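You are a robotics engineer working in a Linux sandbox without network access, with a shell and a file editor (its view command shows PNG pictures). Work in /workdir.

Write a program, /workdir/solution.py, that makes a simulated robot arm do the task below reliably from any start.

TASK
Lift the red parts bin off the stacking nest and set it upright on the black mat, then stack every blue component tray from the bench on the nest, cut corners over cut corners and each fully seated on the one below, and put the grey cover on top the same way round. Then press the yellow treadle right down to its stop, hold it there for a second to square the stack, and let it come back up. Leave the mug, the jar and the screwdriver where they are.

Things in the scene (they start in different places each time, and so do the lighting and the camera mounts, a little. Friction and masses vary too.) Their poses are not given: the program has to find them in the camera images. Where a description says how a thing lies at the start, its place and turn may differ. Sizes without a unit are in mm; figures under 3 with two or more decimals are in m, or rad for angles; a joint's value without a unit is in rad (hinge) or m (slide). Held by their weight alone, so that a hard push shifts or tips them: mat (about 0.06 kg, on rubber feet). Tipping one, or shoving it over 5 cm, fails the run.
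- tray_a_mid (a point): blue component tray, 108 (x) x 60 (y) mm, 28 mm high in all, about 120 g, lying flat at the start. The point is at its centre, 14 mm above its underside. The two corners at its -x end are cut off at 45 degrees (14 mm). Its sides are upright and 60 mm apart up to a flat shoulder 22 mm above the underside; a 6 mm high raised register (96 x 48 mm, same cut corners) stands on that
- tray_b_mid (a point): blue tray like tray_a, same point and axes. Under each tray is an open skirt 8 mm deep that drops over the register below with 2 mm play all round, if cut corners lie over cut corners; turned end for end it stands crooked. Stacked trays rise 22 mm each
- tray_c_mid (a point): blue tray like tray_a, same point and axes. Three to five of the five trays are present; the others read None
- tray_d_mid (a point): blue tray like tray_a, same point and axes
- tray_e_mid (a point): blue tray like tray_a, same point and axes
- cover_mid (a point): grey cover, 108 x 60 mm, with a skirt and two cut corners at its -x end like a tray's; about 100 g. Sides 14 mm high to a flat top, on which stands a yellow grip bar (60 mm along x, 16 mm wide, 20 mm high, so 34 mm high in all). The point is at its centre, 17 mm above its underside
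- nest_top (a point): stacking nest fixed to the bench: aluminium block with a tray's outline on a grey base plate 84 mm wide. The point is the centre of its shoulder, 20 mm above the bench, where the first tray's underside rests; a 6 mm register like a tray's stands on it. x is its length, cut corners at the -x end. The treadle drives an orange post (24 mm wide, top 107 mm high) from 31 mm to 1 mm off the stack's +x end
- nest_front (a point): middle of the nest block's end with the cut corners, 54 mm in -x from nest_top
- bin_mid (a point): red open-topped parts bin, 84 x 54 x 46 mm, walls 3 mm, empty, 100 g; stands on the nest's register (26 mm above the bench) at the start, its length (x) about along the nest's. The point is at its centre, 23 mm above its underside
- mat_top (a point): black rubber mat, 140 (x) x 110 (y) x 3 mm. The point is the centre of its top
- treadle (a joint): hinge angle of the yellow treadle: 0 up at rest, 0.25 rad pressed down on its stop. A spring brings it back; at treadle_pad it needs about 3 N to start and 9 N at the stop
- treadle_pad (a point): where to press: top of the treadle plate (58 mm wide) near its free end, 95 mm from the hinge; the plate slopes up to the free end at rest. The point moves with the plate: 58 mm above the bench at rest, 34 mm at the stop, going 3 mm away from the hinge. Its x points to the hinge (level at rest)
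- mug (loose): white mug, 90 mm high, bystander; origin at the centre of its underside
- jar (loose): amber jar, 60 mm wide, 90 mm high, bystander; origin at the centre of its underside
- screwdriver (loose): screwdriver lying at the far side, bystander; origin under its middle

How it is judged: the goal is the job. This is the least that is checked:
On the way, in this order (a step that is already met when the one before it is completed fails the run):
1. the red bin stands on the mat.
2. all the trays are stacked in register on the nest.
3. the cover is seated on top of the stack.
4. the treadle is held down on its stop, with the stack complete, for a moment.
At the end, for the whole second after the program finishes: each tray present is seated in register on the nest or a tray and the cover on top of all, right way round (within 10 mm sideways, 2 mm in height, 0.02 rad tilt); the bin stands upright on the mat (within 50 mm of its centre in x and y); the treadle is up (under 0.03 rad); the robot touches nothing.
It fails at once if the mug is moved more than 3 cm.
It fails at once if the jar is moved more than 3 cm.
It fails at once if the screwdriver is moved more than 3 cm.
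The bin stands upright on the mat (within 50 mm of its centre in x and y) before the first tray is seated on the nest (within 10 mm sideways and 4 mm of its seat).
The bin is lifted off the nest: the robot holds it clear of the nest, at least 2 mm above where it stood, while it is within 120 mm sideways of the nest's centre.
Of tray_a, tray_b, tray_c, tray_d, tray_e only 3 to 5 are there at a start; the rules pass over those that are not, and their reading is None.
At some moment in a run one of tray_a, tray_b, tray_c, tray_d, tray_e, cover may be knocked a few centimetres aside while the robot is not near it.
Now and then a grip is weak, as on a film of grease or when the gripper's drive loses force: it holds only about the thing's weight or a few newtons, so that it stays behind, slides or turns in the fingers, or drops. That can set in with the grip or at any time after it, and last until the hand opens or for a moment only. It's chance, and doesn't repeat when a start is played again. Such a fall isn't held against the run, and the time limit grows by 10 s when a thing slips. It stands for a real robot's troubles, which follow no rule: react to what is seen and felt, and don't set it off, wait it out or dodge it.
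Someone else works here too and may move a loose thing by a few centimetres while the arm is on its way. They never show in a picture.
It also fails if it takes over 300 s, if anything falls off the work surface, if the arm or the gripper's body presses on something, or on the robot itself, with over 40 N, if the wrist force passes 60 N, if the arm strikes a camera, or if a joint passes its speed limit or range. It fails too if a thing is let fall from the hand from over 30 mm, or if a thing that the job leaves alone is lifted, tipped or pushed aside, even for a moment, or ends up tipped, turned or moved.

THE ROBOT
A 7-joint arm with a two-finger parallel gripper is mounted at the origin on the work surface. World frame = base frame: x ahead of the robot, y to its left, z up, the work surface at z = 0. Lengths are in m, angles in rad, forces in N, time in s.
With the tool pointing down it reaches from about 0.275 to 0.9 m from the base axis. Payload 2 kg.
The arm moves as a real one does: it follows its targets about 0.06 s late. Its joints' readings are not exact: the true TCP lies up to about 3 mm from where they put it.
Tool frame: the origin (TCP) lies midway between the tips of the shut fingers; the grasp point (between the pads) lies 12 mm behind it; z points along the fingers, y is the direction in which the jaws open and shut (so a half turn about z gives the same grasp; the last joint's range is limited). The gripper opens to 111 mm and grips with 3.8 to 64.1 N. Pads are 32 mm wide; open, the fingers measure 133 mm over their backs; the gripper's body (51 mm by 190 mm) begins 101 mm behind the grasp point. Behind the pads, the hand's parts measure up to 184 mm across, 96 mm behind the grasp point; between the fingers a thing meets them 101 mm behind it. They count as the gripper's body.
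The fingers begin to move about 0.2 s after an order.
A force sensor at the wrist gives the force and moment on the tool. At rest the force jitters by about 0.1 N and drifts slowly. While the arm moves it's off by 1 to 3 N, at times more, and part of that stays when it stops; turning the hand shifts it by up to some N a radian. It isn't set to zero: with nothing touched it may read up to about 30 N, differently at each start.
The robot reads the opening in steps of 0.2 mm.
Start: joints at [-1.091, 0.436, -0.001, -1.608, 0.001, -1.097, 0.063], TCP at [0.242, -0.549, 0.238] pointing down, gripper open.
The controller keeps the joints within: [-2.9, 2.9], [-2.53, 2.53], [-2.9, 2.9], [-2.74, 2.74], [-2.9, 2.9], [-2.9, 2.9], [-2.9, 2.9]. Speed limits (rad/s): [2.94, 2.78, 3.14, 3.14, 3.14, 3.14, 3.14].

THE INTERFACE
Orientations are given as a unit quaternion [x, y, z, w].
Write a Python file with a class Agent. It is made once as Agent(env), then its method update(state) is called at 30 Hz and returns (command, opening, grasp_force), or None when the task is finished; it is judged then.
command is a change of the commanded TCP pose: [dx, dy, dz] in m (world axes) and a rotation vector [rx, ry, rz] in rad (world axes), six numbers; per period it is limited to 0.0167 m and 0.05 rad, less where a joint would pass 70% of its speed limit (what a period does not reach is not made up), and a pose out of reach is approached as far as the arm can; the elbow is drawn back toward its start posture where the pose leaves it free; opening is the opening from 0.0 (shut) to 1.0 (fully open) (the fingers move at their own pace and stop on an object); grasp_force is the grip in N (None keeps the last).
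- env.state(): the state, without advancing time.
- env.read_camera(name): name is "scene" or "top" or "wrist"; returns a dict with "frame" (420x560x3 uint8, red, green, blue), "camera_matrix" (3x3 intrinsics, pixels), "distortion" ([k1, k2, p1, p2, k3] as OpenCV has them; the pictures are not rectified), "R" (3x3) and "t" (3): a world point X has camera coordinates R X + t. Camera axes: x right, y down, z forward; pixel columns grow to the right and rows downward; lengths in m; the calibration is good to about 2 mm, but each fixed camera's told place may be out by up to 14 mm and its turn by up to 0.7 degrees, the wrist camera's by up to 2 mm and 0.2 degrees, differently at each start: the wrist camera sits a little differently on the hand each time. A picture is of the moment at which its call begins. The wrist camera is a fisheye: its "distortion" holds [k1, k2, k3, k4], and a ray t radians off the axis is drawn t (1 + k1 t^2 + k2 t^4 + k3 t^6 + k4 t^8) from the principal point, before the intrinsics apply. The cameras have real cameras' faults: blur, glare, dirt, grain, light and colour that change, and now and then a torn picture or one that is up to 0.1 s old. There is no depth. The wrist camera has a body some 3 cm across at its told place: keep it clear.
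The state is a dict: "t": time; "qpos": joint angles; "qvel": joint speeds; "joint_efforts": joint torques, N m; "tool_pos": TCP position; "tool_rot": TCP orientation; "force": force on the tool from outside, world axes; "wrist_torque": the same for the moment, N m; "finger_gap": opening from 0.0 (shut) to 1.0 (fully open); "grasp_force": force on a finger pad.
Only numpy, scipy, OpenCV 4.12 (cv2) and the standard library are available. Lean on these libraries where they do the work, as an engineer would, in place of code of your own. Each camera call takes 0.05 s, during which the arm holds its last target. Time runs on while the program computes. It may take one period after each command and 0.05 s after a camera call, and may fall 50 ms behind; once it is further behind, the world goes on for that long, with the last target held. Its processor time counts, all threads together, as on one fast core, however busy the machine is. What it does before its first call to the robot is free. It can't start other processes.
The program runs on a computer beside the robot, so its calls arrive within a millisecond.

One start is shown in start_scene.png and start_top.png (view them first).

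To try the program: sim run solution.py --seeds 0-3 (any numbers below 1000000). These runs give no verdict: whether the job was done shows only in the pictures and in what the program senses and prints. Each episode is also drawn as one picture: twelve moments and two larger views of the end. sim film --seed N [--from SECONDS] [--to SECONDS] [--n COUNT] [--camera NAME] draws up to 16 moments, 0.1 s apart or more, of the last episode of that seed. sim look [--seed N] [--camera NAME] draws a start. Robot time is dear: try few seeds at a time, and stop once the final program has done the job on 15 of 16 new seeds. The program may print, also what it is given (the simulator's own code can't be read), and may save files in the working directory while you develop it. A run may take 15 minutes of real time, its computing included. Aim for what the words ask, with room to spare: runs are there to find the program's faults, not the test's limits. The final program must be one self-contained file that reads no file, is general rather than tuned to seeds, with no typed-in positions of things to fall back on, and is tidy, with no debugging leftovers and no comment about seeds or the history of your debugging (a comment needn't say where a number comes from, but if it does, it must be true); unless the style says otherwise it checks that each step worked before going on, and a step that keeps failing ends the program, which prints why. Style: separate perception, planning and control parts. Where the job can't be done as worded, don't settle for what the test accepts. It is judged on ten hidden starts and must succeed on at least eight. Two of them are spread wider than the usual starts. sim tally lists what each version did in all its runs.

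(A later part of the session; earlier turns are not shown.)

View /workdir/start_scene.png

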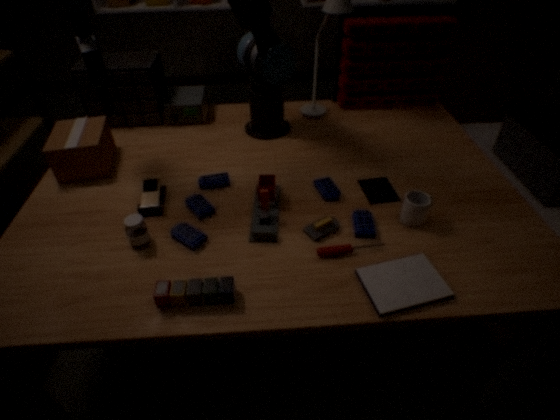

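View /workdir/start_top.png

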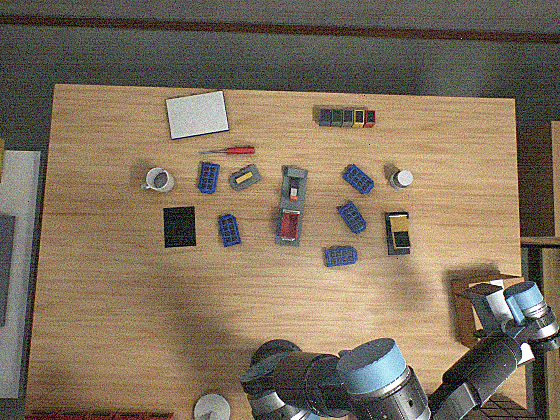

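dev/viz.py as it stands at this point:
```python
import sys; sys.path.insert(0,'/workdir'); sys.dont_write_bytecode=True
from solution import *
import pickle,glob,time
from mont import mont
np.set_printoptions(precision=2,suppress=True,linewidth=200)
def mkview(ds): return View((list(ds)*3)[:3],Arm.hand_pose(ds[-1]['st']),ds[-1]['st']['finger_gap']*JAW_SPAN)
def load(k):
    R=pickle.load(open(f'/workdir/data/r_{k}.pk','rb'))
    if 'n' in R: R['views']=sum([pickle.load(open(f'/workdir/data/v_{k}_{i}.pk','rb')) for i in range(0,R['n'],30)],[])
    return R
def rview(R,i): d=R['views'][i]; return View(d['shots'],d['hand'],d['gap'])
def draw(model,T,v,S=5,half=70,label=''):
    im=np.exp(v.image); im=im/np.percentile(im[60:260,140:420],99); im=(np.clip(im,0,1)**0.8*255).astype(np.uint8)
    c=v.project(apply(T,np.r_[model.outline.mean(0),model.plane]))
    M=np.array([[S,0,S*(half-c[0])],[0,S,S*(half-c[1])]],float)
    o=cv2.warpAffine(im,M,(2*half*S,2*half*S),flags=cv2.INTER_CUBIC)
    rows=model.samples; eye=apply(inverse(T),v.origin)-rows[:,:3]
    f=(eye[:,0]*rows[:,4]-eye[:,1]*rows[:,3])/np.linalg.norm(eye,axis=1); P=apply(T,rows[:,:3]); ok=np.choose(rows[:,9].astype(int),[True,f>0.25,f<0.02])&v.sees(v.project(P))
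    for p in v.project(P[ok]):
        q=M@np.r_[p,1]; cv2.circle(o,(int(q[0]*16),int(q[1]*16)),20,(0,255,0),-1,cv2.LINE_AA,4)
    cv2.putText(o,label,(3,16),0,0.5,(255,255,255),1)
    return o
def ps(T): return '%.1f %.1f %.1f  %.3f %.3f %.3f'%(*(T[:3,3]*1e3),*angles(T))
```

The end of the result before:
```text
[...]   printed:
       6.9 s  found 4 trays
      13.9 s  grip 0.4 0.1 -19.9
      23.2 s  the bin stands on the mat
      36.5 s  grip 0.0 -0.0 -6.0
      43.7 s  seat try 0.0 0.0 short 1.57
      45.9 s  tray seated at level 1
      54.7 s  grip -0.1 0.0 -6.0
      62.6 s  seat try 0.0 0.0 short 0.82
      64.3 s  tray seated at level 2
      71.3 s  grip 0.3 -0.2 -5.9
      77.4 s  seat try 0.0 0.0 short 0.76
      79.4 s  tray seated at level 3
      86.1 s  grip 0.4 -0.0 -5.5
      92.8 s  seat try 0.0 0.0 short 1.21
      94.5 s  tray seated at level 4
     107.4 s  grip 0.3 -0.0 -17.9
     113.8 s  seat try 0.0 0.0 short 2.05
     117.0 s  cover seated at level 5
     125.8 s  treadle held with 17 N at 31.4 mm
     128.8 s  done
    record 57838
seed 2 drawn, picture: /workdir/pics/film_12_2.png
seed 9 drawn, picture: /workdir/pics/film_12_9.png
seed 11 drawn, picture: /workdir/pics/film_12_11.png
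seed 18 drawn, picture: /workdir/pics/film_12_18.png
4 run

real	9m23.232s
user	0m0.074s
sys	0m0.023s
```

```bash
cd /workdir; cat data/r_81027.txt; grep -h -e held -e register -e seated data/r_54251.txt data/r_3985.txt data/r_57838.txt | cut -c1-130
```

View /workdir/pics/film_12_11.png

```text
   6.9 v3   detect bin 568.4 -27.3 22.1  -3.092 -0.000 -0.000 s0.72
   6.9 v3   detect mat 539.5 415.4 -2.2  3.115 -0.000 0.000 s0.92
   6.9 v3   detect treadle 500.1 -375.2 2.8  -0.022 -0.000 -0.000 s0.74
   6.9 v3   detect cover 382.9 -258.2 0.7  -0.128 -0.000 -0.000 s0.81
   6.9 v3   detect tray 452.4 235.4 -0.7  0.767 -0.000 -0.000 s0.97
   6.9 v3   detect tray 523.5 104.5 -1.7  3.052 0.000 0.000 s0.90
   6.9 v3   detect tray 572.9 -247.5 -0.8  -0.640 -0.000 -0.000 s0.84
   6.9 v3   detect tray 635.9 -158.6 -0.1  -1.005 -0.000 -0.000 s0.82
   6.9 v3   detect tray 630.9 277.3 0.1  -2.879 -0.000 -0.000 s0.94
   6.9 v3   find_nest nest 574.0 -29.3 -1.8  -0.016 0.000 0.000 s0.55
   6.9 v3   find_bystanders mug 708.0 420.0 0.0  0.000 -0.000 0.000 s1.30
   6.9 v3   find_bystanders jar 680.0 -416.0 0.0  0.000 -0.000 0.000 s1.54
   6.9 v3   find_bystanders screwdriver 764.0 132.0 0.0  1.396 -0.000 0.000 s1.73
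   6.9 v3 found 5 trays   [nest 574.0 -29.3 -1.8  -0.016 0.000 0.000 s0.55]
  14.0 v5 grip 0.2 0.0 -20.1   [nest 574.0 -29.3 -1.8  -0.016 0.000 0.000 s0.55]
  14.9 v6   held bin -0.5 0.5 -17.6  -0.037 -0.000 0.000 s0.78
  14.9 v6   route h 58 n 1
  17.7 v7   held bin -2.2 0.8 -15.0  -0.039 -0.000 0.000 s0.80
  22.0 v8 the bin stands on the mat   [nest 574.0 -29.3 -1.8  -0.016 0.000 0.000 s0.55]
  29.7 v11   detect tray 522.8 105.3 1.2  3.052 -0.000 -0.000 s0.98
  33.5 v12 grip 0.2 -0.0 -6.0   [nest 569.5 -27.4 -0.8  -0.017 0.000 0.000 s0.88]
  34.3 v13   held tray -0.1 -0.9 -6.4  -3.140 0.000 0.000 s0.94
  34.3 v13   route h 18 n 1
  42.8 v14   detect tray 533.3 116.4 1.4  2.582 -0.000 -0.000 s0.99
  42.8 v14   detect tray 457.3 236.6 -0.3  0.769 -0.000 -0.000 s0.96
  46.8 v15 grip 0.1 0.1 -6.0   [nest 569.5 -27.4 -0.8  -0.017 0.000 0.000 s0.88]
  47.7 v16   held tray 0.8 -0.8 -5.2  0.000 -0.000 -0.000 s0.98
  47.7 v16   route h 17 n 1
  51.6 v17   held tray 0.8 -0.8 -4.9  0.002 -0.000 -0.000 s0.96
  54.7 v17 seat try 0.0 0.0 short 2.56   [nest 569.5 -27.4 -0.8  -0.017 0.000 0.000 s0.88]
  56.7 v18   register 0.6 -0.6 2.5  0.000 -0.000 0.000 s0.95 -> True
  56.7 v18 tray seated at level 1   [nest 569.5 -27.4 -0.8  -0.017 0.000 0.000 s0.88]
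  59.2 v19   detect tray 686.7 -141.0 0.3  -1.034 -0.000 -0.000 s0.96
  59.2 v19   detect tray 572.7 -243.9 1.0  -0.642 0.000 0.000 s0.97
  64.0 v20 grip 0.1 0.2 -5.8   [nest 569.5 -27.4 -0.8  -0.017 0.000 0.000 s0.88]
  64.8 v21   held tray -0.0 -1.0 -5.2  -0.001 -0.000 -0.000 s0.97
  64.8 v21   route h 17 n 1
  67.5 v22   held tray 0.2 -0.9 -4.5  0.004 -0.000 0.000 s0.92
  67.5 v22   register -0.2 0.1 -0.9  -0.002 -0.000 -0.000 s0.95 -> True
  70.5 v22 seat try 0.0 0.0 short 2.58   [nest 569.5 -27.4 -0.8  -0.017 0.000 0.000 s0.88]
  72.2 v23   register 0.2 -0.3 2.3  0.001 -0.000 0.000 s0.95 -> True
  72.2 v23 tray seated at level 2   [nest 569.5 -27.4 -0.8  -0.017 0.000 0.000 s0.88]
  74.4 v24   detect tray 572.2 -244.8 1.4  -0.641 0.000 -0.000 s0.97
  78.5 v25 grip 0.4 0.1 -5.5   [nest 569.5 -27.4 -0.8  -0.017 0.000 0.000 s0.88]
  79.3 v26   held tray -0.0 -0.9 -6.0  -0.001 -0.000 -0.000 s0.95
  79.3 v26   route h 18 n 1
  81.7 v27   held tray 0.1 -0.9 -5.7  0.003 -0.000 -0.000 s0.92
  81.7 v27   register -0.2 0.2 -1.1  -0.004 -0.000 -0.000 s0.95 -> True
  85.5 v27 seat try 0.0 0.0 short -5.02   [nest 569.5 -27.4 -0.8  -0.017 0.000 0.000 s0.88]
  86.9 v27 could not stack the next part: the tray gave way in the fingers   [nest 569.5 -27.4 -0.8  -0.017 0.000 0.000 s0.88]
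  92.2 v29 grip 0.1 -0.2 -6.0   [nest 569.5 -27.4 -0.8  -0.017 0.000 0.000 s0.88]
  93.1 v30   held tray -0.1 -0.9 -6.1  0.004 -0.000 0.000 s0.94
  93.1 v30   route h 90 n 1
  94.9 v31   held tray -0.1 -0.9 -6.3  0.004 -0.000 0.000 s0.93
  94.9 v31   register -0.3 -0.0 -0.9  -0.003 -0.000 -0.000 s0.94 -> True
  97.5 v31 seat try 0.0 0.0 short 1.83   [nest 569.5 -27.4 -0.8  -0.017 0.000 0.000 s0.88]
  99.4 v32   register 0.0 -0.3 1.9  0.001 -0.000 0.000 s0.96 -> True
  99.4 v32 tray seated at level 3   [nest 569.5 -27.4 -0.8  -0.017 0.000 0.000 s0.88]
 101.8 v33   detect tray 453.6 234.6 0.9  0.768 -0.000 -0.000 s0.98
 106.0 v34 grip -0.0 0.0 -6.0   [nest 569.5 -27.4 -0.8  -0.017 0.000 0.000 s0.88]
 106.9 v35   held tray -0.0 -0.8 -5.3  -0.001 -0.000 0.000 s0.95
 106.9 v35   route h 17 n 1
 109.5 v36   held tray -0.2 -0.9 -6.0  0.001 -0.000 -0.000 s0.94
 109.5 v36   register 0.4 0.0 -0.4  -0.006 -0.000 0.000 s0.81 -> True
 112.6 v36 seat try 0.0 0.0 short 2.09   [nest 569.5 -27.4 -0.8  -0.017 0.000 0.000 s0.88]
 114.5 v37   register 0.0 -0.3 1.7  0.004 -0.000 0.000 s0.96 -> True
 114.5 v37 tray seated at level 4   [nest 569.5 -27.4 -0.8  -0.017 0.000 0.000 s0.88]
 116.3 v38   detect tray 630.2 276.3 1.9  -2.878 -0.000 0.000 s0.99
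 120.1 v39 grip 0.3 0.1 -6.1   [nest 569.5 -27.4 -0.8  -0.017 0.000 0.000 s0.88]
 121.0 v40   held tray 0.0 -0.9 -6.7  -3.139 0.000 0.000 s0.92
 121.0 v40   route h 19 n 1
 129.5 v41   detect tray 554.4 244.6 1.2  2.775 -0.000 -0.000 s0.98
 133.6 v42 grip 0.1 0.1 -6.0   [nest 569.5 -27.4 -0.8  -0.017 0.000 0.000 s0.88]
 134.5 v43   held tray 0.9 -0.8 -5.0  0.001 -0.000 -0.000 s0.97
 134.5 v43   route h 17 n 1
 139.0 v44   held tray 0.8 -0.8 -5.0  -0.001 -0.000 -0.000 s0.95
 139.0 v44   register 0.2 -0.1 -0.3  -0.007 -0.000 0.000 s0.82 -> True
 142.0 v44 seat try 0.0 0.0 short 2.50   [nest 569.5 -27.4 -0.8  -0.017 0.000 0.000 s0.88]
 144.0 v45   register 0.4 -0.6 1.9  0.005 -0.000 0.000 s0.95 -> True
 144.0 v45 tray seated at level 5   [nest 569.5 -27.4 -0.8  -0.017 0.000 0.000 s0.88]
 152.7 v49   detect cover 382.0 -256.5 0.3  -0.130 -0.000 0.000 s0.95
 156.5 v50 grip 0.3 -0.0 -17.7   [nest 569.5 -27.4 -0.8  -0.017 0.000 0.000 s0.88]
 157.4 v51   held cover -0.3 -0.9 -17.8  0.002 0.000 0.000 s0.66
 157.4 v51   route h 30 n 1
 160.2 v52   held cover -1.1 -1.2 -19.2  0.001 0.000 0.000 s0.66
 160.2 v52   register -0.2 0.2 -0.9  -0.002 -0.000 -0.000 s0.94 -> True
 163.0 v52 seat try 0.0 0.0 short 0.04   [nest 569.5 -27.4 -0.8  -0.017 0.000 0.000 s0.88]
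 165.7 v53   register 1.7 0.3 1.9  0.003 0.000 -0.000 s0.82 -> True
 165.7 v53 cover seated at level 6   [nest 569.5 -27.4 -0.8  -0.017 0.000 0.000 s0.88]
 174.1 v54 treadle held with 19 N at 33.6 mm   [nest 569.5 -27.4 -0.8  -0.017 0.000 0.000 s0.88]
 177.0 v55 done   [nest 569.5 -27.4 -0.8  -0.017 0.000 0.000 s0.88]
  15.1 v6   held bin -0.0 -1.1 -18.8  -0.007 0.000 0.000 s0.91
  17.9 v7   held bin -2.6 -0.8 -17.2  -0.005 0.000 0.000 s0.87
  36.3 v13   held tray -0.5 -1.1 -5.5  -0.003 -0.000 0.000 s0.92
  39.1 v14   held tray -0.9 -1.2 -6.6  -0.002 -0.000 0.000 s0.95
  43.8 v15   register 0.4 -0.3 0.3  0.002 -0.000 0.000 s0.95 -> True
  43.8 v15 tray seated at level 1   [nest 546.9 75.8 1.1  0.091 -0.000 -0.000 s0.80]
  52.8 v18   held tray 0.4 -0.9 -5.5  0.000 -0.000 0.000 s0.98
  56.6 v19   held tray 0.5 -1.0 -5.6  0.001 -0.000 0.000 s0.92
  56.6 v19   register -0.2 -0.1 1.2  0.002 -0.000 0.000 s0.92 -> True
  61.7 v20   register 0.1 -0.5 0.2  0.000 -0.000 0.000 s0.96 -> True
  61.7 v20 tray seated at level 2   [nest 546.9 75.8 1.1  0.091 -0.000 -0.000 s0.80]
  69.1 v23   held tray -0.3 -1.0 -5.8  -0.000 -0.000 -0.000 s0.94
  71.7 v24   held tray -0.2 -1.1 -8.2  -0.001 0.000 -0.000 s0.93
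  71.7 v24   register 0.8 0.3 0.7  -0.002 -0.000 0.000 s0.78 -> True
  76.8 v25   register -0.2 -0.4 -0.7  -0.000 0.000 0.000 s0.94 -> True
  76.8 v25 tray seated at level 3   [nest 546.9 75.8 1.1  0.091 -0.000 -0.000 s0.80]
  84.9 v28   held tray 0.3 -0.9 -5.3  0.001 -0.000 -0.000 s0.94
  88.2 v29   held tray -0.0 -1.0 -6.0  0.001 -0.000 0.000 s0.89
  88.2 v29   register 0.3 0.4 1.6  0.003 -0.000 0.000 s0.94 -> True
  93.1 v30   register 0.0 -0.5 -0.3  -0.001 -0.000 0.000 s0.94 -> True
  93.1 v30 tray seated at level 4   [nest 546.9 75.8 1.1  0.091 -0.000 -0.000 s0.80]
 101.9 v33   held tray 0.5 -0.9 -5.4  -0.001 0.000 0.000 s0.95
 106.4 v34   held tray 0.4 -1.1 -5.9  0.002 0.000 0.000 s0.88
 106.4 v34   register 0.1 0.2 1.5  0.005 -0.000 0.000 s0.92 -> True
 111.3 v35   register -0.6 -0.4 -0.9  -0.003 -0.000 0.000 s0.96 -> True
 111.3 v35 tray seated at level 5   [nest 546.9 75.8 1.1  0.091 -0.000 -0.000 s0.80]
 125.9 v41   held cover 0.6 -1.0 -17.6  -0.002 -0.000 0.000 s0.68
 129.0 v42   held cover -0.2 -1.0 -19.3  0.001 -0.008 0.000 s0.68
 129.0 v42   register 1.3 0.0 1.2  -0.001 -0.000 0.000 s0.78 -> True
 135.4 v43   register 1.4 -0.1 2.3  -0.001 -0.000 0.000 s0.83 -> True
 135.4 v43 cover seated at level 6   [nest 546.9 75.8 1.1  0.091 -0.000 -0.000 s0.80]
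 144.3 v44 treadle held with 18 N at 31.4 mm   [nest 546.9 75.8 1.1  0.091 -0.000 -0.000 s0.80]
  14.9 v6   held bin -3.0 -0.4 -18.4  -3.139 0.000 -0.000 s0.89
  18.0 v7   held bin -2.3 -0.7 -15.8  -3.125 0.000 -0.000 s0.81
  35.0 v13   held tray 0.0 -0.6 -5.3  -0.001 -0.000 0.000 s0.96
  37.1 v14   held tray 0.2 -0.5 -4.9  -0.000 -0.000 0.000 s0.94
  41.9 v15   register -0.2 -0.3 1.1  -0.001 -0.000 -0.000 s0.96 -> True
  41.9 v15 tray seated at level 1   [nest 534.1 -56.6 -0.1  0.045 -0.000 0.000 s0.84]
  49.3 v18   held tray -0.0 -0.6 -5.3  3.140 0.000 -0.000 s0.93
  63.0 v21   held tray 0.8 -0.4 -4.8  0.000 -0.000 0.000 s0.94
  66.7 v22   held tray 0.8 -0.4 -4.6  0.001 -0.000 0.000 s0.93
  66.7 v22   register -0.2 -0.1 0.3  0.001 -0.000 -0.000 s0.95 -> True
  71.8 v23   register -0.1 -0.7 0.6  -0.003 -0.000 0.000 s0.96 -> True
  71.8 v23 tray seated at level 2   [nest 534.1 -56.6 -0.1  0.045 -0.000 0.000 s0.84]
  79.8 v26   held tray 0.3 -0.4 -5.2  -0.001 -0.000 0.000 s0.95
  83.2 v27   held tray 0.3 -0.5 -5.3  -0.002 -0.000 -0.000 s0.93
  83.2 v27   register 0.4 0.2 0.6  -0.000 -0.000 0.000 s0.81 -> True
  88.4 v28   register -0.1 -0.5 0.6  0.001 -0.000 -0.000 s0.96 -> True
  88.4 v28 tray seated at level 3   [nest 534.1 -56.6 -0.1  0.045 -0.000 0.000 s0.84]
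  96.2 v31   held tray -0.4 -0.6 -5.8  0.001 0.000 -0.000 s0.96
  99.0 v32   held tray -0.4 -0.6 -5.8  -0.001 0.000 -0.000 s0.91
  99.0 v32   register 0.6 0.2 0.7  -0.002 -0.000 0.000 s0.82 -> True
 104.1 v33   register -0.3 -0.3 0.1  -0.000 -0.000 0.000 s0.96 -> True
 104.1 v33 tray seated at level 4   [nest 534.1 -56.6 -0.1  0.045 -0.000 0.000 s0.84]
 111.8 v36   held tray -0.2 -0.7 -5.4  0.002 -0.000 0.000 s0.93
 115.7 v37   held tray -0.5 -0.6 -5.9  -0.000 -0.000 0.000 s0.93
 115.7 v37   register 0.9 0.2 1.3  -0.001 -0.000 0.000 s0.81 -> True
 120.5 v38   register -0.1 -0.4 0.9  -0.002 -0.000 0.000 s0.97 -> True
 120.5 v38 tray seated at level 5   [nest 534.1 -56.6 -0.1  0.045 -0.000 0.000 s0.84]
 133.8 v44   held cover 1.0 -0.4 -17.2  3.136 0.044 -0.001 s0.81
 147.4 v47   held cover 1.7 -0.6 -17.4  -0.000 -0.000 -0.000 s0.70
 151.5 v48   held cover 0.7 -0.6 -19.5  0.002 -0.028 -0.000 s0.81
 151.5 v48   register -0.2 -0.0 0.2  0.001 -0.000 -0.000 s0.94 -> True
 157.6 v49   register 1.8 -0.4 1.5  -0.006 -0.000 0.000 s0.89 -> True
 157.6 v49 cover seated at level 6   [nest 534.1 -56.6 -0.1  0.045 -0.000 0.000 s0.84]
 166.1 v50 treadle held with 17 N at 32.6 mm   [nest 534.1 -56.6 -0.1  0.045 -0.000 0.000 s0.84]
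  14.7 v6   held bin -3.5 -0.7 -19.5  -3.139 0.000 -0.000 s0.95
  17.9 v7   held bin -1.0 -0.3 -18.5  3.139 0.000 -0.000 s0.88
  37.3 v13   held tray 0.2 -0.4 -5.3  -0.001 -0.000 0.000 s0.96
  40.6 v14   held tray 0.3 -0.4 -4.8  -0.000 -0.000 -0.000 s0.92
  45.9 v15   register 0.3 -0.3 1.2  0.000 -0.000 -0.000 s0.95 -> True
  45.9 v15 tray seated at level 1   [nest 565.9 44.7 1.9  0.114 -0.000 0.000 s0.82]
  55.6 v18   held tray -0.4 -0.6 -6.2  -0.001 -0.000 0.000 s0.95
  59.5 v19   held tray -0.6 -0.5 -6.8  -0.003 -0.000 0.000 s0.91
  59.5 v19   register 0.5 0.4 0.1  -0.002 -0.000 0.000 s0.98 -> True
  64.3 v20   register 0.3 -0.2 0.9  0.002 -0.000 -0.000 s0.95 -> True
  64.3 v20 tray seated at level 2   [nest 565.9 44.7 1.9  0.114 -0.000 0.000 s0.82]
  72.2 v23   held tray 0.2 -0.4 -5.8  -0.000 -0.000 -0.000 s0.96
  74.7 v24   held tray 0.1 -0.5 -6.0  -0.001 -0.000 -0.000 s0.94
  74.7 v24   register -0.0 0.0 0.0  0.002 -0.000 -0.000 s0.96 -> True
  79.4 v25   register 0.1 -0.2 0.5  0.001 -0.000 0.000 s0.96 -> True
  79.4 v25 tray seated at level 3   [nest 565.9 44.7 1.9  0.114 -0.000 0.000 s0.82]
  86.9 v28   held tray 0.2 -0.4 -5.2  0.000 -0.000 0.000 s0.92
  89.7 v29   held tray -0.0 -0.5 -5.7  -0.002 -0.000 0.000 s0.94
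  89.7 v29   register 0.2 0.2 0.2  0.002 -0.000 -0.000 s0.96 -> True
  94.5 v30   register -0.1 -0.2 0.6  0.001 -0.000 0.000 s0.96 -> True
  94.5 v30 tray seated at level 4   [nest 565.9 44.7 1.9  0.114 -0.000 0.000 s0.82]
 108.2 v36   held cover 0.4 -0.4 -19.2  -0.001 -0.035 0.000 s0.82
 110.8 v37   held cover 0.2 -0.7 -20.2  0.002 -0.035 0.000 s0.66
 110.8 v37   register 0.5 0.0 0.3  -0.001 -0.000 0.000 s0.82 -> True
 117.0 v38   register 0.8 0.2 3.1  -0.007 -0.000 -0.000 s0.86 -> True
 117.0 v38 cover seated at level 5   [nest 565.9 44.7 1.9  0.114 -0.000 0.000 s0.82]
 125.8 v39 treadle held with 17 N at 31.4 mm   [nest 565.9 44.7 1.9  0.114 -0.000 0.000 s0.82]
```

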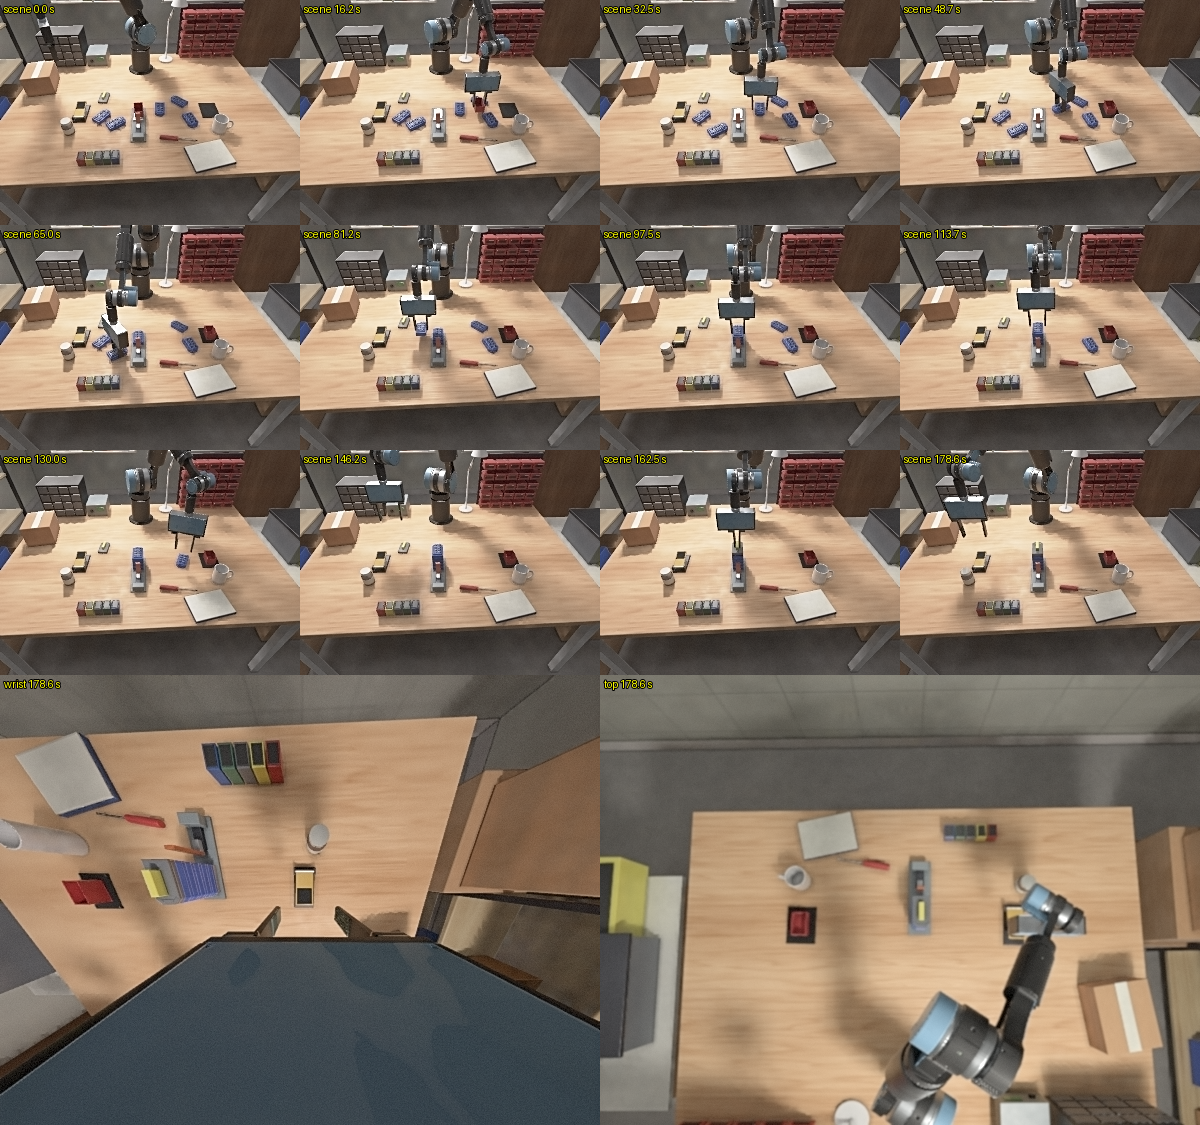

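```bash
cd /workdir/dev; cat > tr.py <<'E'
from viz import *
def trace(k,a,b,step=1):
    R=pickle.load(open(f'/workdir/data/r_{k}.pk','rb')); L=[l for l in R['log'] if a<=l[0]['t']<=b]; F0=L[0][0]['force']
    print(k)
    for s,T,o in L[::step]: print('%.2f'%s['t'],'z %.2f tgt %.2f'%(s['tool_pos'][2]*1e3,T[2,3]*1e3),'dxy',(s['tool_pos'][:2]-T[:2,3])*1e3,'F',s['force']-F0,'gap %.1f gf %.1f'%(s['finger_gap']*111,s['grasp_force']))
if __name__=='__main__': trace(sys.argv[1],float(sys.argv[2]),float(sys.argv[3]),int(sys.argv[4]) if len(sys.argv)>4 else 1)
E
python3 tr.py 81027 69.5 71.2; python3 tr.py 81027 83.9 86 2; python3 tr.py 3985 163.2 166.6; python3 - <<'E'
import pickle,numpy as np
for k in (81027,3985,54251,57838):
    R=pickle.load(open(f'/workdir/data/r_{k}.pk','rb'))
    print(k,[(round(s['t'],1),round(s['grasp_force'])) for s,T,o in R['log'] if o==0 and 10<s['finger_gap']*111<61 and 2<s['grasp_force']<30][::5][:40], max(abs(s['qpos'][6]) for s,T,o in R['log']))
E
```

```text
81027
69.53 z 59.70 tgt 59.47 dxy [-0.09 -0.07] F [0. 0. 0.] gap 59.8 gf 35.0
69.56 z 59.62 tgt 59.32 dxy [-0.13 -0.07] F [ 0.21 -0.12  0.06] gap 59.8 gf 35.0
69.59 z 59.50 tgt 59.14 dxy [-0.2  -0.08] F [ 0.08 -0.06  0.07] gap 59.8 gf 35.0
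69.62 z 59.34 tgt 58.92 dxy [-0.3  -0.08] F [-0.   -0.16 -0.02] gap 59.8 gf 35.0
69.66 z 59.14 tgt 58.67 dxy [-0.44 -0.08] F [0.01 0.02 0.1 ] gap 59.8 gf 35.0
69.69 z 58.89 tgt 58.39 dxy [-0.52 -0.09] F [-0.35  0.03 -0.27] gap 59.8 gf 35.0
69.72 z 58.60 tgt 58.07 dxy [-0.49 -0.09] F [-0.34  0.03 -0.1 ] gap 59.8 gf 35.0
69.76 z 58.28 tgt 57.72 dxy [-0.42 -0.08] F [-0.1  -0.03 -0.08] gap 59.8 gf 35.0
69.79 z 57.93 tgt 57.34 dxy [-0.34 -0.07] F [-0.07  0.2  -0.01] gap 59.8 gf 35.0
69.83 z 57.55 tgt 56.92 dxy [-0.3  -0.07] F [-0.2   0.02  0.02] gap 59.8 gf 35.0
69.86 z 57.13 tgt 56.47 dxy [-0.26 -0.07] F [ 0.02 -0.13  0.21] gap 59.8 gf 35.0
69.89 z 56.68 tgt 55.99 dxy [-0.24 -0.06] F [ 0.18 -0.07  0.15] gap 59.8 gf 35.0
69.92 z 56.21 tgt 55.50 dxy [-0.21 -0.06] F [-0.12 -0.03  0.08] gap 59.8 gf 35.0
69.96 z 55.72 tgt 55.00 dxy [-0.18 -0.06] F [ 0.05 -0.4  -0.02] gap 59.8 gf 35.0
69.99 z 55.21 tgt 54.50 dxy [-0.15 -0.06] F [-0.26 -0.27  0.26] gap 59.8 gf 35.0
70.03 z 54.69 tgt 54.00 dxy [-0.12 -0.05] F [-0.03 -0.15  0.13] gap 59.8 gf 35.0
70.06 z 54.18 tgt 53.50 dxy [-0.1  -0.05] F [-0.08  0.03 -0.04] gap 59.8 gf 35.0
70.09 z 53.67 tgt 53.00 dxy [-0.08 -0.05] F [-0.26  0.08  0.16] gap 59.8 gf 35.0
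70.12 z 53.17 tgt 52.50 dxy [-0.05 -0.05] F [-0.08  0.22 -0.24] gap 59.8 gf 35.0
70.16 z 52.68 tgt 52.00 dxy [-0.02 -0.05] F [-0.01 -0.16 -0.05] gap 59.8 gf 35.0
70.19 z 52.19 tgt 51.50 dxy [ 0.01 -0.05] F [-0.18 -0.1  -0.2 ] gap 59.8 gf 35.0
70.22 z 51.71 tgt 51.00 dxy [ 0.05 -0.05] F [0.02 0.23 0.15] gap 59.8 gf 35.0
70.26 z 51.23 tgt 50.50 dxy [ 0.09 -0.05] F [ 0.02 -0.    0.18] gap 59.8 gf 35.0
70.29 z 50.76 tgt 50.00 dxy [ 0.12 -0.05] F [0.07 0.   0.01] gap 59.8 gf 35.0
70.33 z 50.28 tgt 49.50 dxy [ 0.16 -0.05] F [-0.05 -0.12 -0.18] gap 59.8 gf 35.0
70.36 z 49.80 tgt 49.00 dxy [ 0.2  -0.05] F [-0.14  0.19  0.05] gap 59.8 gf 35.0
70.39 z 49.32 tgt 48.50 dxy [ 0.23 -0.05] F [0.02 0.19 0.02] gap 59.8 gf 35.0
70.42 z 48.83 tgt 48.00 dxy [ 0.27 -0.05] F [0.05 0.19 0.15] gap 59.8 gf 35.0
70.46 z 48.41 tgt 47.50 dxy [ 0.28 -0.07] F [-2.51  1.46 14.09] gap 59.8 gf 35.0
70.49 z 48.33 tgt 48.41 dxy [ 0.29 -0.11] F [-4.8   4.73 28.4 ] gap 59.8 gf 35.0
70.53 z 48.42 tgt 48.41 dxy [ 0.3 -0.1] F [-2.67  1.3  12.3 ] gap 59.8 gf 35.0
70.56 z 48.45 tgt 48.41 dxy [ 0.34 -0.1 ] F [-0.72  0.82  6.91] gap 59.8 gf 35.0
70.59 z 48.46 tgt 48.41 dxy [ 0.34 -0.09] F [-0.54  0.58  4.93] gap 59.8 gf 35.0
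70.62 z 48.48 tgt 48.41 dxy [ 0.34 -0.09] F [-0.18  0.27  3.4 ] gap 59.8 gf 35.0
70.66 z 48.49 tgt 48.41 dxy [ 0.34 -0.09] F [0.2  0.15 2.36] gap 59.8 gf 35.0
70.69 z 48.50 tgt 48.41 dxy [ 0.32 -0.09] F [0.55 0.1  1.56] gap 59.8 gf 35.0
70.72 z 48.50 tgt 48.41 dxy [ 0.19 -0.06] F [-0.35  0.02  0.98] gap 62.9 gf 0.0
70.76 z 48.49 tgt 48.41 dxy [ 0.12 -0.04] F [0.02 0.09 0.94] gap 68.4 gf 0.0
70.79 z 48.46 tgt 48.41 dxy [ 0.03 -0.05] F [0.06 0.25 1.  ] gap 71.3 gf 0.0
70.83 z 48.41 tgt 48.41 dxy [-0.08 -0.06] F [-0.05  0.21  0.95] gap 72.6 gf 0.0
70.86 z 48.36 tgt 48.41 dxy [-0.15 -0.06] F [-0.11  0.18  1.02] gap 73.4 gf 0.0
70.89 z 48.34 tgt 48.41 dxy [-0.16 -0.07] F [-0.03  0.1   1.16] gap 73.6 gf 0.0
70.92 z 48.33 tgt 48.41 dxy [-0.12 -0.07] F [-0.01  0.14  0.87] gap 73.8 gf 0.0
70.96 z 48.33 tgt 48.41 dxy [-0.06 -0.07] F [-0.07  0.22  0.9 ] gap 74.0 gf 0.0
70.99 z 48.35 tgt 48.41 dxy [ 0.01 -0.07] F [-0.05  0.11  0.99] gap 74.0 gf 0.0
71.03 z 48.36 tgt 48.49 dxy [ 0.07 -0.06] F [0.21 0.13 1.04] gap 74.0 gf 0.0
71.06 z 48.39 tgt 48.73 dxy [ 0.07 -0.06] F [0.13 0.12 1.01] gap 74.0 gf 0.0
71.09 z 48.47 tgt 49.19 dxy [-0.01 -0.05] F [0.06 0.16 1.05] gap 74.0 gf 0.0
71.12 z 48.58 tgt 49.97 dxy [-0.17 -0.05] F [-0.13  0.26  0.96] gap 74.0 gf 0.0
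71.16 z 48.75 tgt 51.06 dxy [-0.42 -0.05] F [-0.1   0.17  0.54] gap 74.0 gf 0.0
71.19 z 49.18 tgt 52.46 dxy [-0.73 -0.05] F [-0.02 -0.06  0.36] gap 74.0 gf 0.0
81027
83.92 z 81.79 tgt 81.26 dxy [-0.44 -0.07] F [0. 0. 0.] gap 59.8 gf 24.6
83.98 z 81.17 tgt 80.54 dxy [-0.22 -0.07] F [ 0.01 -0.14 -0.09] gap 59.8 gf 24.6
84.05 z 80.44 tgt 79.70 dxy [-0.02 -0.06] F [-0.2   0.01 -0.18] gap 59.8 gf 24.6
84.12 z 79.62 tgt 78.75 dxy [ 0.2  -0.05] F [ 0.13  0.16 -0.16] gap 59.8 gf 24.6
84.18 z 78.72 tgt 77.78 dxy [ 0.45 -0.05] F [-0.01  0.15  0.01] gap 59.8 gf 24.6
84.25 z 77.78 tgt 76.81 dxy [ 0.65 -0.04] F [ 0.08  0.27 -0.06] gap 59.8 gf 24.6
84.32 z 76.73 tgt 75.83 dxy [ 0.55 -0.04] F [ 0.05 -0.02  0.06] gap 59.8 gf 24.6
84.38 z 75.67 tgt 74.86 dxy [ 0.31 -0.04] F [-0.05  0.22  0.31] gap 59.8 gf 24.6
84.45 z 74.64 tgt 73.88 dxy [ 0.16 -0.05] F [0.23 0.35 0.17] gap 59.8 gf 24.6
84.52 z 73.65 tgt 72.91 dxy [ 0.09 -0.05] F [ 0.05 -0.    0.13] gap 59.8 gf 24.6
84.58 z 72.67 tgt 71.93 dxy [ 0.06 -0.05] F [ 0.12  0.31 -0.  ] gap 59.8 gf 24.6
84.65 z 71.69 tgt 70.96 dxy [ 0.03 -0.05] F [-0.27  0.19  0.17] gap 59.8 gf 24.6
84.72 z 70.77 tgt 69.99 dxy [ 0.05 -0.05] F [-0.24  0.64  3.56] gap 59.8 gf 24.6
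84.78 z 69.98 tgt 69.01 dxy [ 0.26 -0.05] F [0.05 0.54 3.44] gap 59.8 gf 24.6
84.85 z 69.11 tgt 68.04 dxy [ 0.43 -0.05] F [-0.11  0.6   3.7 ] gap 59.8 gf 24.6
84.92 z 68.12 tgt 67.09 dxy [ 0.44 -0.05] F [0.03 0.53 3.54] gap 59.8 gf 24.6
84.98 z 67.10 tgt 66.25 dxy [ 0.34 -0.04] F [0.23 0.44 3.51] gap 59.8 gf 24.6
85.05 z 66.15 tgt 65.54 dxy [ 0.21 -0.04] F [0.19 0.37 3.71] gap 59.8 gf 24.6
85.12 z 65.37 tgt 64.95 dxy [ 0.1  -0.04] F [0.04 0.36 3.63] gap 59.8 gf 24.6
85.18 z 64.78 tgt 64.50 dxy [ 0.02 -0.03] F [0.24 0.51 3.28] gap 59.8 gf 24.6
85.25 z 64.37 tgt 64.17 dxy [-0.02 -0.03] F [0.02 0.43 3.55] gap 59.8 gf 24.6
85.32 z 64.10 tgt 63.98 dxy [-0.05 -0.03] F [-0.02  0.64  3.75] gap 59.8 gf 24.6
85.38 z 63.94 tgt 63.90 dxy [-0.07 -0.03] F [0.09 0.49 3.63] gap 59.8 gf 24.6
85.45 z 63.88 tgt 63.90 dxy [-0.08 -0.03] F [0.38 0.56 3.46] gap 59.8 gf 24.6
85.52 z 63.88 tgt 63.90 dxy [-0.1  -0.03] F [0.68 0.46 3.23] gap 59.8 gf 24.6
85.58 z 63.87 tgt 63.90 dxy [-0.17 -0.06] F [0.81 0.42 3.51] gap 59.8 gf 24.6
85.65 z 63.84 tgt 63.90 dxy [-0.25 -0.08] F [0.71 0.37 3.52] gap 59.8 gf 24.6
85.72 z 63.79 tgt 63.90 dxy [-0.35 -0.1 ] F [0.78 0.39 3.59] gap 59.8 gf 24.6
85.78 z 63.66 tgt 63.90 dxy [-0.54 -0.11] F [-0.05  0.15  1.69] gap 68.4 gf 0.0
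85.85 z 63.52 tgt 63.90 dxy [-0.68 -0.13] F [-0.27  0.01  1.25] gap 72.6 gf 0.0
85.92 z 63.49 tgt 63.90 dxy [-0.67 -0.13] F [-0.1   0.15  1.26] gap 73.6 gf 0.0
85.98 z 63.58 tgt 63.90 dxy [-0.48 -0.11] F [0.08 0.17 1.25] gap 74.0 gf 0.0
3985
163.20 z 56.88 tgt 55.46 dxy [-1.17 -0.1 ] F [0. 0. 0.] gap 0.4 gf 2.0
163.23 z 56.02 tgt 54.63 dxy [-1.29 -0.11] F [-0.27 -0.05 -0.25] gap 0.4 gf 2.1
163.27 z 55.16 tgt 53.81 dxy [-1.31 -0.13] F [-0.54 -0.28  0.42] gap 0.4 gf 2.2
163.30 z 54.30 tgt 52.98 dxy [-1.29 -0.14] F [-0.57 -0.23  0.39] gap 0.4 gf 2.3
163.33 z 53.45 tgt 52.16 dxy [-1.31 -0.15] F [-0.86 -0.21  0.35] gap 0.4 gf 2.4
163.37 z 52.62 tgt 51.33 dxy [-1.38 -0.15] F [-0.99 -0.26  0.48] gap 0.4 gf 2.4
163.40 z 51.79 tgt 50.51 dxy [-1.46 -0.16] F [-1.38 -0.1   0.54] gap 0.4 gf 2.5
163.43 z 50.97 tgt 49.68 dxy [-1.56 -0.16] F [-1.55 -0.24  0.7 ] gap 0.4 gf 2.6
163.47 z 50.14 tgt 48.86 dxy [-1.67 -0.16] F [-1.62 -0.29  0.9 ] gap 0.4 gf 2.7
163.50 z 49.32 tgt 48.03 dxy [-1.78 -0.16] F [-1.7  -0.3   0.91] gap 0.4 gf 2.7
163.53 z 48.50 tgt 47.20 dxy [-1.88 -0.17] F [-1.88 -0.18  1.33] gap 0.4 gf 2.8
163.57 z 47.68 tgt 46.38 dxy [-1.99 -0.17] F [-2.37 -0.21  1.6 ] gap 0.4 gf 2.9
163.60 z 46.86 tgt 45.55 dxy [-2.1  -0.17] F [-2.69 -0.18  1.34] gap 0.4 gf 3.0
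163.63 z 46.04 tgt 44.73 dxy [-2.22 -0.17] F [-2.78 -0.23  1.35] gap 0.4 gf 3.0
163.67 z 45.21 tgt 43.90 dxy [-2.33 -0.17] F [-2.77  0.13  1.49] gap 0.4 gf 3.1
163.70 z 44.39 tgt 43.08 dxy [-2.43 -0.17] F [-2.96 -0.24  1.66] gap 0.4 gf 3.2
163.73 z 43.57 tgt 42.25 dxy [-2.53 -0.17] F [-3.15 -0.16  1.93] gap 0.4 gf 3.3
163.77 z 42.74 tgt 41.43 dxy [-2.62 -0.17] F [-3.05  0.07  1.78] gap 0.4 gf 3.3
163.80 z 41.92 tgt 40.60 dxy [-2.71 -0.17] F [-3.25 -0.32  2.21] gap 0.4 gf 3.4
163.83 z 41.09 tgt 39.78 dxy [-2.8  -0.17] F [-3.48 -0.29  2.4 ] gap 0.4 gf 3.5
163.87 z 40.27 tgt 38.95 dxy [-2.87 -0.17] F [-3.86 -0.2   2.39] gap 0.4 gf 3.6
163.90 z 39.44 tgt 38.13 dxy [-2.94 -0.17] F [-3.79 -0.3   2.23] gap 0.4 gf 3.7
163.93 z 38.62 tgt 37.30 dxy [-3.01 -0.17] F [-3.61 -0.24  2.57] gap 0.4 gf 3.7
163.97 z 37.80 tgt 36.47 dxy [-3.07 -0.17] F [-3.95 -0.41  2.5 ] gap 0.4 gf 3.8
164.00 z 36.98 tgt 35.65 dxy [-3.13 -0.17] F [-4.27 -0.23  2.76] gap 0.4 gf 3.9
164.03 z 36.16 tgt 34.84 dxy [-3.19 -0.17] F [-4.58 -0.1   3.58] gap 0.4 gf 4.4
164.07 z 35.39 tgt 34.05 dxy [-3.21 -0.16] F [-4.53  0.5   6.45] gap 0.4 gf 5.9
164.10 z 35.00 tgt 33.31 dxy [-3.24 -0.21] F [-5.63  4.53 29.86] gap 0.4 gf 17.3
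164.13 z 34.91 tgt 35.00 dxy [-3.24 -0.24] F [-6.23  7.03 37.6 ] gap 0.4 gf 21.5
164.17 z 35.11 tgt 35.50 dxy [-3.24 -0.2 ] F [-5.06  3.77 22.12] gap 0.4 gf 13.6
164.20 z 35.31 tgt 35.78 dxy [-3.2  -0.18] F [-5.45  1.11  6.44] gap 0.4 gf 5.6
164.23 z 35.45 tgt 35.59 dxy [-3.21 -0.17] F [-4.78  0.44  5.72] gap 0.4 gf 5.3
164.27 z 35.41 tgt 35.38 dxy [-3.21 -0.16] F [-4.34 -0.07  5.26] gap 0.4 gf 5.2
164.30 z 35.36 tgt 35.15 dxy [-3.21 -0.17] F [-4.6   0.26  5.44] gap 0.4 gf 5.3
164.33 z 35.30 tgt 34.93 dxy [-3.21 -0.17] F [-4.67  0.42  6.36] gap 0.4 gf 5.8
164.37 z 35.28 tgt 34.73 dxy [-3.21 -0.17] F [-4.87  0.93  8.3 ] gap 0.4 gf 6.7
164.40 z 35.26 tgt 34.60 dxy [-3.22 -0.18] F [-4.86  1.24  9.12] gap 0.4 gf 7.2
164.43 z 35.25 tgt 34.48 dxy [-3.21 -0.18] F [-5.04  1.49 10.  ] gap 0.4 gf 7.6
164.47 z 35.24 tgt 34.40 dxy [-3.21 -0.18] F [-5.19  1.65 10.65] gap 0.4 gf 7.9
164.50 z 35.24 tgt 34.33 dxy [-3.21 -0.18] F [-5.21  1.82 11.42] gap 0.4 gf 8.3
164.53 z 35.23 tgt 34.29 dxy [-3.22 -0.19] F [-5.38  1.84 11.94] gap 0.4 gf 8.6
164.57 z 35.22 tgt 34.26 dxy [-3.22 -0.19] F [-5.52  2.03 12.55] gap 0.4 gf 8.8
164.60 z 35.22 tgt 34.25 dxy [-3.22 -0.19] F [-5.48  2.24 13.08] gap 0.4 gf 9.1
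164.63 z 35.21 tgt 34.26 dxy [-3.22 -0.19] F [-5.52  2.21 13.52] gap 0.4 gf 9.4
164.67 z 35.20 tgt 34.28 dxy [-3.22 -0.19] F [-5.66  2.48 14.1 ] gap 0.4 gf 9.6
164.70 z 35.20 tgt 34.32 dxy [-3.21 -0.2 ] F [-5.72  2.63 14.58] gap 0.4 gf 9.9
164.73 z 35.19 tgt 34.37 dxy [-3.21 -0.2 ] F [-6.06  2.82 15.01] gap 0.4 gf 10.1
164.77 z 35.18 tgt 34.44 dxy [-3.21 -0.2 ] F [-6.    2.95 15.76] gap 0.4 gf 10.3
164.80 z 35.18 tgt 34.52 dxy [-3.21 -0.2 ] F [-6.16  3.17 15.96] gap 0.4 gf 10.6
164.83 z 35.17 tgt 34.62 dxy [-3.21 -0.21] F [-6.27  3.23 16.31] gap 0.4 gf 10.8
164.87 z 35.17 tgt 34.72 dxy [-3.21 -0.21] F [-6.42  3.5  16.8 ] gap 0.4 gf 11.0
164.90 z 35.17 tgt 34.84 dxy [-3.21 -0.21] F [-6.23  3.32 16.91] gap 0.4 gf 11.1
164.93 z 35.17 tgt 34.96 dxy [-3.21 -0.2 ] F [-6.04  3.33 17.12] gap 0.4 gf 11.2
164.97 z 35.16 tgt 35.09 dxy [-3.22 -0.2 ] F [-5.81  3.16 17.28] gap 0.4 gf 11.2
165.00 z 35.17 tgt 35.23 dxy [-3.22 -0.2 ] F [-5.83  2.94 17.27] gap 0.4 gf 11.2
165.03 z 35.19 tgt 35.36 dxy [-3.21 -0.2 ] F [-5.77  2.7  15.54] gap 0.4 gf 10.4
165.07 z 35.22 tgt 35.44 dxy [-3.21 -0.2 ] F [-5.82  2.61 13.44] gap 0.4 gf 9.3
165.10 z 35.23 tgt 35.46 dxy [-3.21 -0.19] F [-5.63  2.41 12.39] gap 0.4 gf 8.8
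165.13 z 35.22 tgt 35.44 dxy [-3.21 -0.19] F [-5.5   2.2  13.02] gap 0.4 gf 9.0
165.17 z 35.21 tgt 35.45 dxy [-3.21 -0.19] F [-5.66  2.31 13.59] gap 0.4 gf 9.3
165.20 z 35.21 tgt 35.47 dxy [-3.21 -0.2 ] F [-5.7   2.62 13.89] gap 0.4 gf 9.5
165.23 z 35.21 tgt 35.50 dxy [-3.21 -0.2 ] F [-5.59  2.52 14.11] gap 0.4 gf 9.6
165.27 z 35.21 tgt 35.54 dxy [-3.21 -0.2 ] F [-5.67  2.49 14.2 ] gap 0.4 gf 9.7
165.30 z 35.22 tgt 35.58 dxy [-3.21 -0.19] F [-5.61  2.56 13.32] gap 0.4 gf 9.3
165.33 z 35.23 tgt 35.60 dxy [-3.21 -0.19] F [-5.48  2.19 12.44] gap 0.4 gf 8.8
165.37 z 35.24 tgt 35.58 dxy [-3.21 -0.19] F [-5.16  1.91 11.98] gap 0.4 gf 8.6
165.40 z 35.23 tgt 35.56 dxy [-3.21 -0.19] F [-5.36  1.87 12.15] gap 0.4 gf 8.7
165.43 z 35.23 tgt 35.54 dxy [-3.21 -0.19] F [-5.26  1.95 12.47] gap 0.4 gf 8.9
165.47 z 35.22 tgt 35.53 dxy [-3.21 -0.19] F [-5.36  2.17 13.01] gap 0.4 gf 9.1
165.50 z 35.22 tgt 35.53 dxy [-3.21 -0.19] F [-5.47  2.25 13.44] gap 0.4 gf 9.3
165.53 z 35.21 tgt 35.55 dxy [-3.22 -0.2 ] F [-5.48  2.4  13.93] gap 0.4 gf 9.5
165.57 z 35.21 tgt 35.58 dxy [-3.21 -0.2 ] F [-5.55  2.49 14.  ] gap 0.4 gf 9.6
165.60 z 35.22 tgt 35.62 dxy [-3.21 -0.19] F [-5.62  2.28 13.08] gap 0.4 gf 9.1
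165.63 z 35.24 tgt 35.63 dxy [-3.21 -0.19] F [-5.34  1.9  12.13] gap 0.4 gf 8.6
165.67 z 35.24 tgt 35.60 dxy [-3.21 -0.19] F [-5.2   1.74 11.69] gap 0.4 gf 8.4
165.70 z 35.24 tgt 35.57 dxy [-3.21 -0.19] F [-5.05  1.71 11.79] gap 0.4 gf 8.5
165.73 z 35.23 tgt 35.54 dxy [-3.21 -0.19] F [-5.35  1.77 12.28] gap 0.4 gf 8.7
165.77 z 35.23 tgt 35.52 dxy [-3.21 -0.19] F [-5.36  2.06 12.63] gap 0.4 gf 8.9
165.80 z 35.22 tgt 35.52 dxy [-3.21 -0.19] F [-5.47  1.97 13.03] gap 0.4 gf 9.1
165.83 z 35.22 tgt 35.52 dxy [-3.21 -0.19] F [-5.26  2.16 13.38] gap 0.4 gf 9.3
165.87 z 35.21 tgt 35.54 dxy [-3.21 -0.19] F [-5.51  2.19 13.67] gap 0.4 gf 9.4
165.90 z 35.21 tgt 35.56 dxy [-3.21 -0.19] F [-5.7   2.3  13.96] gap 0.4 gf 9.6
165.93 z 35.22 tgt 35.60 dxy [-3.21 -0.2 ] F [-5.5   2.37 13.25] gap 0.4 gf 9.2
165.97 z 35.23 tgt 35.61 dxy [-3.21 -0.19] F [-5.32  2.03 12.3 ] gap 0.4 gf 8.7
166.00 z 35.24 tgt 35.59 dxy [-3.21 -0.19] F [-5.11  1.67 11.7 ] gap 0.4 gf 8.4
166.03 z 35.24 tgt 35.56 dxy [-3.21 -0.18] F [-5.11  1.77 11.79] gap 0.4 gf 8.5
166.07 z 35.24 tgt 35.53 dxy [-3.21 -0.19] F [-5.28  1.75 12.27] gap 0.4 gf 8.7
166.10 z 35.23 tgt 35.51 dxy [-3.21 -0.19] F [-5.17  1.9  12.67] gap 0.4 gf 8.9
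166.13 z 35.23 tgt 35.50 dxy [-3.22 -0.19] F [-5.27  1.89 13.06] gap 0.4 gf 9.0
166.17 z 35.22 tgt 35.53 dxy [-3.21 -0.19] F [-5.39  2.1  13.26] gap 0.4 gf 9.2
166.20 z 35.22 tgt 35.59 dxy [-3.21 -0.19] F [-5.4   2.16 13.41] gap 0.4 gf 9.3
166.23 z 35.23 tgt 35.73 dxy [-3.21 -0.19] F [-5.41  2.14 12.88] gap 0.4 gf 9.0
166.27 z 35.25 tgt 35.95 dxy [-3.21 -0.19] F [-5.4   1.75 11.07] gap 0.4 gf 8.1
166.30 z 35.29 tgt 36.26 dxy [-3.21 -0.18] F [-4.99  1.06  8.34] gap 0.4 gf 6.7
166.33 z 35.34 tgt 36.65 dxy [-3.2  -0.17] F [-4.65  0.25  5.24] gap 0.4 gf 5.3
166.37 z 35.46 tgt 37.14 dxy [-3.2  -0.17] F [-4.82  0.53  5.14] gap 0.4 gf 5.2
166.40 z 35.70 tgt 37.72 dxy [-3.2  -0.17] F [-4.39  0.38  4.91] gap 0.4 gf 5.1
166.43 z 36.05 tgt 38.38 dxy [-3.19 -0.16] F [-3.55 -0.23  3.95] gap 0.4 gf 4.7
166.47 z 36.50 tgt 39.13 dxy [-3.17 -0.16] F [-2.79 -0.8   2.78] gap 0.4 gf 3.9
166.50 z 37.06 tgt 39.97 dxy [-3.13 -0.15] F [-2.64 -1.23  2.37] gap 0.4 gf 3.8
166.53 z 37.74 tgt 40.90 dxy [-3.09 -0.14] F [-2.3  -1.48  2.06] gap 0.4 gf 3.7
166.57 z 38.55 tgt 41.92 dxy [-3.03 -0.13] F [-2.14 -1.34  2.05] gap 0.4 gf 3.6
166.60 z 39.50 tgt 43.03 dxy [-2.96 -0.13] F [-2.05 -1.25  1.94] gap 0.4 gf 3.4
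81027 [(78.6, 28), (78.8, 25), (78.9, 25), (79.1, 25), (79.3, 25), (79.7, 25), (79.8, 25), (80.0, 25), (80.2, 25), (80.3, 25), (80.5, 25), (80.7, 25), (80.8, 25), (81.0, 25), (81.2, 25), (81.3, 25), (81.5, 25), (81.7, 25), (82.0, 25), (82.2, 25), (82.3, 25), (82.5, 25), (82.7, 25), (82.8, 25), (83.0, 25), (83.2, 25), (83.3, 25), (83.5, 25), (83.7, 25), (83.8, 25), (84.0, 25), (84.2, 25), (84.3, 25), (84.5, 25), (84.7, 25), (84.8, 25), (85.0, 25), (85.2, 25), (85.3, 25), (85.5, 25)] 2.2806819812311057
3985 [] 2.349177808240714
54251 [(69.6, 26), (102.7, 26), (102.9, 26), (103.1, 26), (103.2, 26), (103.4, 26), (103.6, 26), (103.7, 26), (103.9, 26), (104.1, 26), (104.2, 26), (104.4, 26), (104.6, 26), (104.7, 26), (104.9, 26), (105.1, 26), (105.2, 26), (105.4, 26), (105.6, 26), (105.7, 26), (105.9, 26), (106.1, 26), (106.2, 26), (106.5, 26), (106.7, 26), (106.9, 26), (107.0, 26), (107.2, 26), (107.4, 26), (107.5, 26), (107.7, 26), (107.9, 26), (108.0, 26), (108.2, 26), (108.4, 26), (108.5, 26), (108.7, 26), (108.9, 26), (109.0, 26), (109.2, 26)] 2.447534875124342
57838 [(19.3, 19), (19.4, 15), (19.6, 15), (19.8, 15), (19.9, 15), (20.1, 15), (20.3, 15), (20.4, 15), (20.6, 15), (20.8, 15), (20.9, 15)] 2.096570509514327
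```

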